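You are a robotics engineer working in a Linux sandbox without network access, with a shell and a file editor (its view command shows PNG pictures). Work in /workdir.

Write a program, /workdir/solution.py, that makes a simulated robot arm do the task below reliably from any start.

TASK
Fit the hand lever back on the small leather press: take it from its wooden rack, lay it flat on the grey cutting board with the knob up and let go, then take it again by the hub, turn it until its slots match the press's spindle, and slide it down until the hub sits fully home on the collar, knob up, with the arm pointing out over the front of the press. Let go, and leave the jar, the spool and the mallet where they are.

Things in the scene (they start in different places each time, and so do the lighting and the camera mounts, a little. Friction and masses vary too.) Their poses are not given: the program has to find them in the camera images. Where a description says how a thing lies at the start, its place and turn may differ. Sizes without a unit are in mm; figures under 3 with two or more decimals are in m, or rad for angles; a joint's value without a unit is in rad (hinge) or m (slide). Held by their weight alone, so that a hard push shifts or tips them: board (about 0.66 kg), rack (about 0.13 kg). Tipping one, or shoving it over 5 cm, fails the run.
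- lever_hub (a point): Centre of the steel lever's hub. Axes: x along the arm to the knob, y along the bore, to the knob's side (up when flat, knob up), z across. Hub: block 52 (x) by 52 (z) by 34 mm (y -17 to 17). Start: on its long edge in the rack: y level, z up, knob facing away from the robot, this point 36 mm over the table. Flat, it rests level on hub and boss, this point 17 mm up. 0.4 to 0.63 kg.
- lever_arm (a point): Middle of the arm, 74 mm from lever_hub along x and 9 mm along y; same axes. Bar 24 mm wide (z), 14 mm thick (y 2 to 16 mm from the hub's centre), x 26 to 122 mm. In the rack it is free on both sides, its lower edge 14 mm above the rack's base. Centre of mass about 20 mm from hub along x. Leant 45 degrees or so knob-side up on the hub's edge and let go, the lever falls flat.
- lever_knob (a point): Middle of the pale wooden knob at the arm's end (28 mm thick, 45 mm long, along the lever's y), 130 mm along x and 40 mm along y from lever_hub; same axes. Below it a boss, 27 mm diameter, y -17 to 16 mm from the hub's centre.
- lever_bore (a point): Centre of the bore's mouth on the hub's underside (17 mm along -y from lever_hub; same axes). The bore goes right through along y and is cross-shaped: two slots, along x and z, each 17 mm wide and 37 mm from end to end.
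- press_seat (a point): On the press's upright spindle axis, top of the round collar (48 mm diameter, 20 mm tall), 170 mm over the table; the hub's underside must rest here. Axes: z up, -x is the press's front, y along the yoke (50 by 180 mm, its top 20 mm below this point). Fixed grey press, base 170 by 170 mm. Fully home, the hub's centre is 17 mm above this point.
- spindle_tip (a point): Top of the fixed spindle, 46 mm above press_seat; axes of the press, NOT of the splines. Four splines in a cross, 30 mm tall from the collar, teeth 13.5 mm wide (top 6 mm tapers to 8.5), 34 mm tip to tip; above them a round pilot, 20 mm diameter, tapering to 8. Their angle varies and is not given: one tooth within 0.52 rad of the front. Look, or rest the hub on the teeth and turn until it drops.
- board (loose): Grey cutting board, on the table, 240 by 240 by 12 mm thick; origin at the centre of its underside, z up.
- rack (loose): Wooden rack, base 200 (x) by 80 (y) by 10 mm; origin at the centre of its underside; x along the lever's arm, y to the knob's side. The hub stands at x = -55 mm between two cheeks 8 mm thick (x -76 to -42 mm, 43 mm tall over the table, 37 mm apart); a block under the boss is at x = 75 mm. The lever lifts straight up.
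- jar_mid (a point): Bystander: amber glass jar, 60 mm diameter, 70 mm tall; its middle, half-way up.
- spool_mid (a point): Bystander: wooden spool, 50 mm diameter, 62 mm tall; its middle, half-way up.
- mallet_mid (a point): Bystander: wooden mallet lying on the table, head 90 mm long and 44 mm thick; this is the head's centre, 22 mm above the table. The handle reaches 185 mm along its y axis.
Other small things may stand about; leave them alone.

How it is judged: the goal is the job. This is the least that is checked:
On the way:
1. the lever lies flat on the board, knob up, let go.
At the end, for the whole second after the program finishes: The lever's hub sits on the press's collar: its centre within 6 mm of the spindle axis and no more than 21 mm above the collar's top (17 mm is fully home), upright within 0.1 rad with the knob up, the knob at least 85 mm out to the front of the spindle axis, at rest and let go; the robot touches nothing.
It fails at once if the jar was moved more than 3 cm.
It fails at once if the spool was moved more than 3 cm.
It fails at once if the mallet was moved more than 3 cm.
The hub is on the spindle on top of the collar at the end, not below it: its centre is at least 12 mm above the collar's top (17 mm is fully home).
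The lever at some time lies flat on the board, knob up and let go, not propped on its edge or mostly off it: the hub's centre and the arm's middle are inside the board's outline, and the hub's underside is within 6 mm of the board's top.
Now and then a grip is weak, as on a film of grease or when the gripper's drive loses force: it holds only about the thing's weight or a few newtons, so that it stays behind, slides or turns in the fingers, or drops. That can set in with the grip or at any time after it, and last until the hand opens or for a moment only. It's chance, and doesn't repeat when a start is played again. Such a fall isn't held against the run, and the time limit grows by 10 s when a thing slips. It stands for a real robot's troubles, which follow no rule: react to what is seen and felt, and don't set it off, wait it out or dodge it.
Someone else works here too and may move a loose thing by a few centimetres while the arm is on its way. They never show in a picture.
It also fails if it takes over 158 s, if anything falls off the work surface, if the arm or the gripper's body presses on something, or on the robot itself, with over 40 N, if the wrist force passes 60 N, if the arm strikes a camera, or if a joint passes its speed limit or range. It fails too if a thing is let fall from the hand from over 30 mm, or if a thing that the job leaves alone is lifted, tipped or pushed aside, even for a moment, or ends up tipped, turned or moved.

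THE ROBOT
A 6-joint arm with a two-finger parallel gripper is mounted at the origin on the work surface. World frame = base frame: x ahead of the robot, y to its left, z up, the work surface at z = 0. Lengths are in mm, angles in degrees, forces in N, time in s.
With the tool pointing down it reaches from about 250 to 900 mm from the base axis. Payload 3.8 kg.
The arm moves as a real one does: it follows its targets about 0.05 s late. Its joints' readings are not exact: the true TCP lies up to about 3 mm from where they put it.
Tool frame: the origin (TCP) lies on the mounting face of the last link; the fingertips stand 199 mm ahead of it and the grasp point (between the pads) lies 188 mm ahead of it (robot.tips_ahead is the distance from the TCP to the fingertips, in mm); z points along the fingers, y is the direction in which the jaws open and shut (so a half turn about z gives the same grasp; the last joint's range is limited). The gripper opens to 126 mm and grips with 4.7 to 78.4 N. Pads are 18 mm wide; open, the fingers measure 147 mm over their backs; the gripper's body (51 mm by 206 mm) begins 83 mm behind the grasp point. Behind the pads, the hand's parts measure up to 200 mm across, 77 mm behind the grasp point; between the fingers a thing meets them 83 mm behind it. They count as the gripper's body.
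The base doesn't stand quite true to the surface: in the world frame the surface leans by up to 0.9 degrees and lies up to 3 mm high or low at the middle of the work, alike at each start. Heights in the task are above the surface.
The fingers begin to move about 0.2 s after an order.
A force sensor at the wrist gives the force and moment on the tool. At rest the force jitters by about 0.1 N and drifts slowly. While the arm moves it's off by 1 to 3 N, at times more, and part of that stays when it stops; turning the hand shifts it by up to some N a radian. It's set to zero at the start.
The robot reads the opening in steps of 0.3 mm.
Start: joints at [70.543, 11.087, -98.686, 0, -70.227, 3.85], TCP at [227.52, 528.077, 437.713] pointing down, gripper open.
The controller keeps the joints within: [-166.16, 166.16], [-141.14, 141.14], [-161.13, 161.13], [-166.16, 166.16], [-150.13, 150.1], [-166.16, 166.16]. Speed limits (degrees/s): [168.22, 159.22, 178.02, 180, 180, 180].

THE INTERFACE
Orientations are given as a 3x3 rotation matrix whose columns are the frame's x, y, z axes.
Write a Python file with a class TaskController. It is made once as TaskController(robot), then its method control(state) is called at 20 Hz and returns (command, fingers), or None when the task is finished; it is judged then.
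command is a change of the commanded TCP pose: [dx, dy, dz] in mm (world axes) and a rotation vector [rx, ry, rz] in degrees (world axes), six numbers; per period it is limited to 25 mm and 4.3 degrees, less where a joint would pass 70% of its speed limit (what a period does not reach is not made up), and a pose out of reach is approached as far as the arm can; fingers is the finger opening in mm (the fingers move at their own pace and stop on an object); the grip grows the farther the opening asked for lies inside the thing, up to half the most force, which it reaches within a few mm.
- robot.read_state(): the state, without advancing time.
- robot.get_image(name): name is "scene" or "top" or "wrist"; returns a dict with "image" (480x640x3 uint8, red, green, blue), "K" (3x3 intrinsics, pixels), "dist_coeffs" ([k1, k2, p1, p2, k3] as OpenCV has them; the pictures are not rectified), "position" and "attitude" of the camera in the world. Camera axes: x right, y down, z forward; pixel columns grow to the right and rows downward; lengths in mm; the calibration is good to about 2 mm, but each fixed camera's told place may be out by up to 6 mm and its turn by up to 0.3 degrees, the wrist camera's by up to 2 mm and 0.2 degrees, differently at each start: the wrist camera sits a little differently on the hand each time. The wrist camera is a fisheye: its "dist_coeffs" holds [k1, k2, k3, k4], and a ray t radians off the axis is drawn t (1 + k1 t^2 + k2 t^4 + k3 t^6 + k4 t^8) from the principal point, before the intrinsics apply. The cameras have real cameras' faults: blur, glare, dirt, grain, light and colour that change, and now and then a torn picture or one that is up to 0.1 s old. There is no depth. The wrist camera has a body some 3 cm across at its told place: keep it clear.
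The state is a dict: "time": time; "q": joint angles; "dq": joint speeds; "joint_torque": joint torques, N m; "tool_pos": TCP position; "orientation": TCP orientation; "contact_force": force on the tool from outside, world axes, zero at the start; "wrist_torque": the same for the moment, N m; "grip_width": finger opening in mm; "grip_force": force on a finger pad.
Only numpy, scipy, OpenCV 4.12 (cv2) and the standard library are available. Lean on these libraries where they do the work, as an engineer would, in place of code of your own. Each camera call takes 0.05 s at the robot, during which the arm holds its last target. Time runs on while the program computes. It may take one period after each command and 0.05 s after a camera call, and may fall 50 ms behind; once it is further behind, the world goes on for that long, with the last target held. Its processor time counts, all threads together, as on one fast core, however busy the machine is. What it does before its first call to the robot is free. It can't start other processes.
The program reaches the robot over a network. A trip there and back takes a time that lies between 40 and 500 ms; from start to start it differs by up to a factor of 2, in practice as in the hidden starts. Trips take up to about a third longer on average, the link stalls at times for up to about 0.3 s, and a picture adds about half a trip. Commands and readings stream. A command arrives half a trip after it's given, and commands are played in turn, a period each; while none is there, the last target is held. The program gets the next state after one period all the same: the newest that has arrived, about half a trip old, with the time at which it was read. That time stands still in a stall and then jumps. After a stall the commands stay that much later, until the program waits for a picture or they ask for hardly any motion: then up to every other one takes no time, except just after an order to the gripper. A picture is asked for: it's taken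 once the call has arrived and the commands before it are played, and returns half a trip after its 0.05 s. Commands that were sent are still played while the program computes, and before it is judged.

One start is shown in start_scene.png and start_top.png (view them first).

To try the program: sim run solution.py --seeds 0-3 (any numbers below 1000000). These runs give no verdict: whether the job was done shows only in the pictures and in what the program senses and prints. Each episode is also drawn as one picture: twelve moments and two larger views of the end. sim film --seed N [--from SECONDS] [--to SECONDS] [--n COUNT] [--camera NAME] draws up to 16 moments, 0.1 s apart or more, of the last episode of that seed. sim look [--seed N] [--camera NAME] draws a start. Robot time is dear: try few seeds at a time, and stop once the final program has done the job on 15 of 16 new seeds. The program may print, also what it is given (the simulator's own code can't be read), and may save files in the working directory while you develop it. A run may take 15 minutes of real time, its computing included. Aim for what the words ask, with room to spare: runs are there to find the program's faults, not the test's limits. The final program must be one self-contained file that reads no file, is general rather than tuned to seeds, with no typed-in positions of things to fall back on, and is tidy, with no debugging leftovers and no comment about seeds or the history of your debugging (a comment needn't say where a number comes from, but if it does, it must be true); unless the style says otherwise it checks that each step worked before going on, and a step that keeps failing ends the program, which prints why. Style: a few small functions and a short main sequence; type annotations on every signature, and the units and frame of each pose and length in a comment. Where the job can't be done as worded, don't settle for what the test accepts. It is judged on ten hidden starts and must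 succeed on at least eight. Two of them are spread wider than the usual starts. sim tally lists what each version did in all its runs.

```bash
cd /workdir; ls -la; sim --help; nproc; python3 -c "import cv2,scipy,numpy;print(cv2.__version__,scipy.__version__,numpy.__version__)"
```

View /workdir/start_scene.png

View /workdir/start_top.png

```text
total 848
drwxr-xr-x  3 agent agent   4096 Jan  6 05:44 .
drwxr-xr-x 23 root  root    4096 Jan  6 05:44 ..
drwxr-xr-x  2 agent agent   4096 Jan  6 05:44 pics
-rw-r--r--  1 agent agent 438141 Jan  1  1970 start_scene.png
-rw-r--r--  1 agent agent 415752 Jan  1  1970 start_top.png
usage: sim [-h] {run,look,film,tally} ...

positional arguments:
  {run,look,film,tally}

options:
  -h, --help            show this help message and exit
4
4.12.0 1.16.1 2.3.5
```

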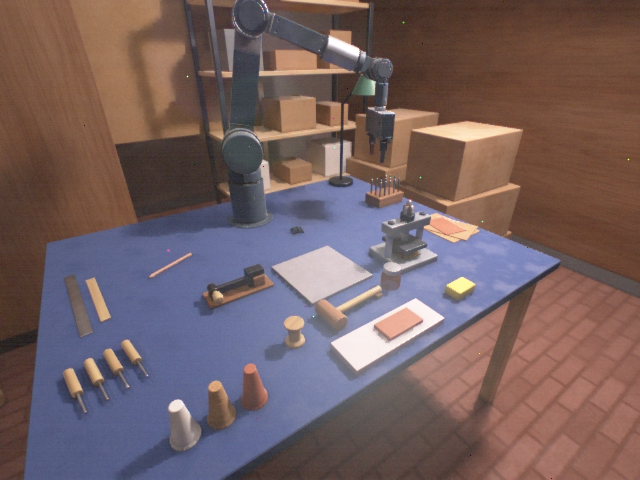

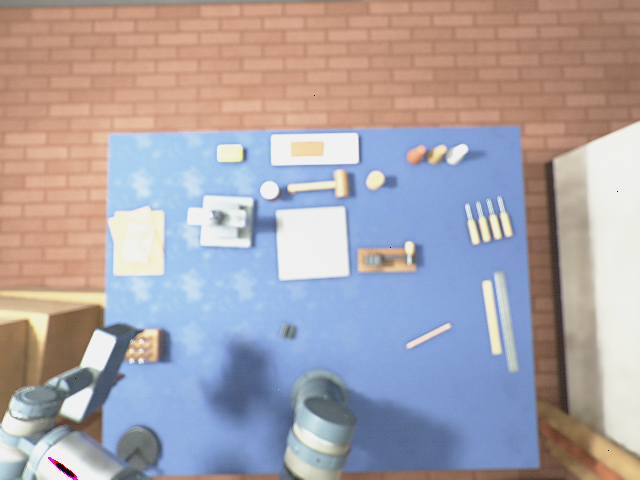

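```bash
cd /workdir; ls pics; for c in run look film tally; do sim $c --help; done; sim tally
```

```bash
cd /workdir; for s in 1 2 3 4 5 6; do sim look --seed $s --camera top; done; sim look --seed 1 --camera wrist; ls pics
```

```text
usage: sim run [-h] [--seeds SEEDS] [--film] program

positional arguments:
  program

options:
  -h, --help     show this help message and exit
  --seeds SEEDS
  --film
usage: sim look [-h] [--seed SEED] [--camera CAMERA]

options:
  -h, --help       show this help message and exit
  --seed SEED
  --camera CAMERA
usage: sim film [-h] [--seed SEED] [--from START] [--to STOP] [--n N]
                [--camera CAMERA]

options:
  -h, --help       show this help message and exit
  --seed SEED
  --from START
  --to STOP
  --n N
  --camera CAMERA
usage: sim tally [-h] [program]

positional arguments:
  program

options:
  -h, --help  show this help message and exit
no runs yet
```

```text
picture: /workdir/pics/look_1.png
picture: /workdir/pics/look_2.png
picture: /workdir/pics/look_3.png
picture: /workdir/pics/look_4.png
picture: /workdir/pics/look_5.png
picture: /workdir/pics/look_6.png
picture: /workdir/pics/look_7.png
look_1.png
look_2.png
look_3.png
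look_4.png
look_5.png
look_6.png
look_7.png
```

```bash
cd /workdir; python3 -c "
import cv2,numpy as np
im=[cv2.imread(f'pics/look_{i}.png') for i in range(1,8)]
print([i.shape for i in im])
cv2.imwrite('m.png',np.vstack([np.hstack(im[:3]),np.hstack(im[3:6])]))"
```

View /workdir/m.png

View /workdir/pics/look_7.png

```text
[(480, 640, 3), (480, 640, 3), (480, 640, 3), (480, 640, 3), (480, 640, 3), (480, 640, 3), (480, 640, 3)]
```

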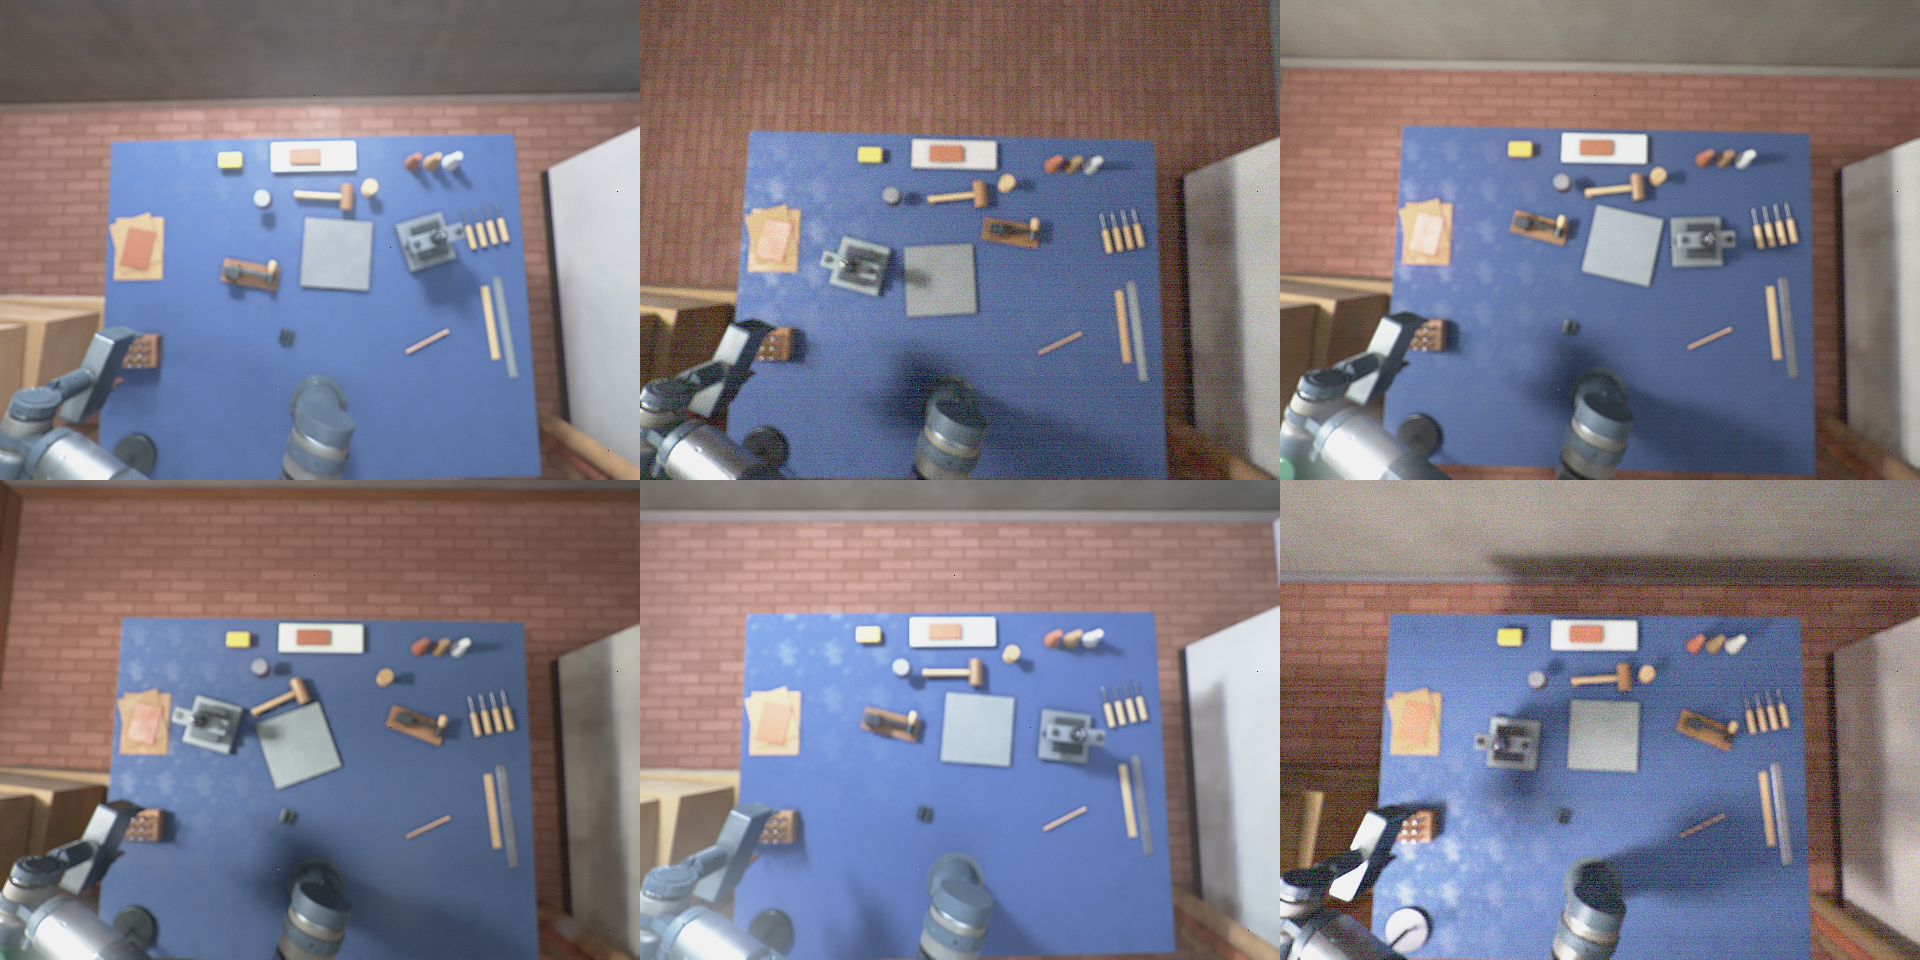

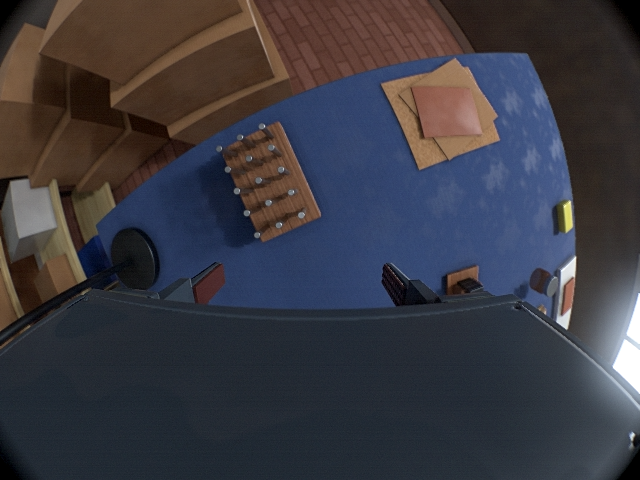

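```bash
cd /workdir; mkdir -p d; cat > probe.py <<'E'
import numpy as np, pickle, cv2
from scipy.spatial.transform import Rotation as Ro
def down(yaw): return Ro.from_euler('z',yaw,degrees=True).as_matrix()@np.diag([1.,-1,-1])
class TaskController:
    def __init__(s,robot):
        s.r=robot; s.st=robot.read_state(); s.p=np.array(s.st['tool_pos'],float); s.R=np.array(s.st['orientation']); s.log=[]; s.im=[]
        print(s.st,[a for a in dir(robot) if a[0]!='_']); s.g=s.main()
    def control(s,st):
        s.st=st; s.log.append(dict(st,cp=s.p.copy())); return next(s.g,None)
    def move(s,p,R):
        d=np.array(p)-s.p; w=Ro.from_matrix(R@s.R.T).as_rotvec(degrees=True)
        n=int(max(np.linalg.norm(d)/10,np.linalg.norm(w)/2,8)); u=np.diff((1-np.cos(np.linspace(0,np.pi,n+1)))/2)
        for k in u:
            s.p=s.p+d*k; yield np.r_[d*k,w*k],126
        s.R=R
        for i in range(10): yield np.zeros(6),126
    def snap(s,n):
        i=s.r.get_image(n); i['st']=s.r.read_state(); i['name']=n; s.im.append(i)
        cv2.imwrite(f'd/p{len(s.im)}.png',i['image'][...,::-1])
        R=np.array(i['st']['orientation']);print(n,i['st']['time'],i['st']['tool_pos'],s.p,np.round(i['st']['q'],1))
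        if len(s.im)<4: print({k:v for k,v in i.items() if k not in('image','st')})
        if n=='wrist': print(R.T@(i['position']-np.array(i['st']['tool_pos'])),(R.T@i['attitude']).round(3))
    def main(s):
        for n in('top','scene','wrist'): s.snap(n)
        y0=np.degrees(np.arctan2(s.R[1,0],s.R[0,0])); b=0 if abs(y0-70)<90 else 180
        for p,y in[((480,250,480),0),((440,250,330),0),((440,250,330),-90),((480,0,480),-90),((480,-330,500),0),((500,-350,450),0),((520,-350,450),-90)]:
            yield from s.move(p,down(b+y)); s.snap('wrist')
        yield from s.move((480,0,450),Ro.from_euler('x',40,degrees=True).as_matrix()@down(b)); s.snap('scene');s.snap('top')
        pickle.dump((s.log,s.im),open('d/probe.pk','wb'))
E
time sim run probe.py --seeds 1
```

```text
seed 1: ran (25.78 s)
  peaks (forces smoothed over 0.04 s; joint_speed as a share of its limit): {'wrist_N': 2.15, 'joint_speed': 0.5}
  printed:
    {'time': 0.0, 'q': array([ 7.05432125e+01,  1.11273503e+01, -9.87371731e+01,  4.45232407e-03,
           -7.02275299e+01,  3.85032749e+00]), 'dq': array([-0.03239618,  0.05401849,  0.47403583,  0.01208173,  0.21276034,
            0.12659682]), 'joint_torque': array([-5.21146333e-01, -3.40480437e+01,  3.43358000e+01, -9.25294901e-01,
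            2.32685272e-02,  8.43085209e-03]), 'tool_pos': array([227.43748625, 527.89638144, 436.87168411]), 'orientation': array([[ 3.95683263e-01,  9.18386841e-01, -6.04112123e-04],
           [ 9.18385632e-01, -3.95683723e-01, -1.49052228e-03],
           [-1.60791338e-03,  3.49668246e-05, -9.99998707e-01]]), 'contact_force': array([0., 0., 0.]), 'wrist_torque': array([0.01218163, 0.00812062, 0.00459017]), 'grip_force': 0.0, 'grip_width': 126.07200000000002} ['PlanningError', 'get_image', 'read_state', 'tips_ahead']
    top 0.3917 [227.55105216 528.21119942 437.37173145] [227.43748625 527.89638144 436.87168411] [ 70.5  11.1 -98.7   0.  -70.2   3.9]
    {'K': array([[366.35,   0.  , 321.98],
           [  0.  , 366.46, 233.03],
           [  0.  ,   0.  ,   1.  ]]), 'dist_coeffs': array([-0.0326 ,  0.03686, -0.00016, -0.00024, -0.01284]), 'position': array([ 467.43182628,  -14.21956182, 1302.94399269]), 'attitude': array([[-0.02043276, -0.99575789,  0.08971473],
           [-0.99979068,  0.02025608, -0.00287939],
           [ 0.0010499 , -0.08975479, -0.99596334]]), 'name': 'top'}
    scene 0.9083 [227.5493403  528.21214996 437.3716107 ] [227.43748625 527.89638144 436.87168411] [ 70.5  11.1 -98.7   0.  -70.2   3.9]
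    {'K': array([[332.13333333,   0.        , 319.5       ],
           [  0.        , 332.13333333, 239.5       ],
           [  0.        ,   0.        ,   1.        ]]), 'dist_coeffs': array([0.0016, 0.    , 0.    , 0.    , 0.    ]), 'position': array([1285.09747843, -522.52098934,  595.2301627 ]), 'attitude': array([[ 0.58133346,  0.37473975, -0.72223371],
           [ 0.81365576, -0.27205818,  0.51375933],
           [-0.00396354, -0.88631511, -0.46306568]]), 'name': 'scene'}
    wrist 1.4667 [227.54932985 528.21214327 437.37166997] [227.43748625 527.89638144 436.87168411] [ 70.5  11.1 -98.7   0.  -70.2   3.9]
    {'K': array([[247.428,   0.   , 318.264],
           [  0.   , 247.496, 241.052],
           [  0.   ,   0.   ,   1.   ]]), 'dist_coeffs': array([-2.369e-02,  2.620e-03, -2.030e-03,  9.000e-05]), 'position': array([264.77676548, 584.63521434, 417.75073669]), 'attitude': array([[ 9.18360329e-01, -3.85433626e-01, -8.97509056e-02],
           [-3.95744882e-01, -8.94741055e-01, -2.06940650e-01],
           [-5.41934798e-04,  2.25564545e-01, -9.74228075e-01]]), 'name': 'wrist'}
    [66.55989444 11.86401343 19.5819195 ] [[-0.    -0.974 -0.225]
     [ 1.     0.    -0.001]
     [ 0.001 -0.225  0.974]]
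    wrist 4.45 [480.5748151  249.37298258 480.96621597] [480. 250. 480.] [  31.5    5.3 -100.2    0.   -74.4   31.6]
    [66.27846784 12.03814056 20.01927074] [[-0.    -0.974 -0.226]
     [ 1.    -0.    -0.   ]
     [ 0.    -0.226  0.974]]
    wrist 6.275 [440.35910497 250.70383889 330.25490749] [440. 250. 330.] [ 3.400e+01  9.400e+00 -1.141e+02 -1.000e-01 -5.650e+01  3.400e+01]
    [66.52392153 11.88862637 19.59496304] [[-0.    -0.974 -0.225]
     [ 1.     0.    -0.   ]
     [ 0.    -0.225  0.974]]
    wrist 9.5917 [439.85737719 250.36378814 330.79555488] [440. 250. 330.] [ 3.400e+01  9.300e+00 -1.142e+02 -1.000e-01 -5.650e+01  1.241e+02]
    [66.5603024  11.86536464 19.58197806] [[-0.    -0.974 -0.225]
     [ 1.     0.    -0.001]
     [ 0.001 -0.225  0.974]]
    wrist 12.175 [ 4.79678409e+02 -2.15851847e-01  4.81338671e+02] [ 4.80000000e+02 -3.66373598e-14  4.80000000e+02] [ 4.60e+00 -2.30e+00 -1.08e+02 -1.00e-01 -7.43e+01  9.47e+01]
    [67.45633159 12.14252942 19.82185982] [[-0.002 -0.974 -0.225]
     [ 1.    -0.002 -0.   ]
     [ 0.    -0.225  0.974]]
    wrist 15.45 [ 480.10573423 -330.21392743  501.29973646] [ 480. -330.  500.] [-30.7   9.8 -92.9  -0.1 -77.2 -30.7]
    [66.67796224 11.67659947 19.58305215] [[ 0.    -0.974 -0.225]
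     [ 1.     0.    -0.   ]
     [ 0.001 -0.225  0.974]]
    wrist 16.9333 [ 499.67203415 -350.34781009  450.65697854] [ 500. -350.  450.] [-31.4  14.7 -92.7   0.  -72.5 -31.4]
    [66.56939241 11.86912121 19.93900397] [[-0.    -0.974 -0.226]
     [ 1.     0.    -0.001]
     [ 0.001 -0.226  0.974]]
    wrist 20.2667 [ 520.19214494 -349.77163594  450.94361778] [ 520. -350.  450.] [-30.4  16.7 -90.3  -0.  -73.   59.6]
    [66.31133492 11.74658692 19.67171659] [[-0.001 -0.974 -0.226]
     [ 1.    -0.    -0.002]
     [ 0.002 -0.226  0.974]]
    scene 23.7583 [480.09624563   0.57223483 450.84008273] [4.8000000e+02 4.3298698e-15 4.5000000e+02] [  -8.2    1.7 -107.7   40.2  -80.2  -18.8]
    top 24.3167 [480.08292027   0.58674321 450.83941509] [4.8000000e+02 4.3298698e-15 4.5000000e+02] [  -8.2    1.7 -107.7   40.2  -80.2  -18.8]
seed 1 drawn, picture: /workdir/pics/film_1_1.png
1 run

real	0m17.937s
user	0m0.031s
sys	0m0.003s
```

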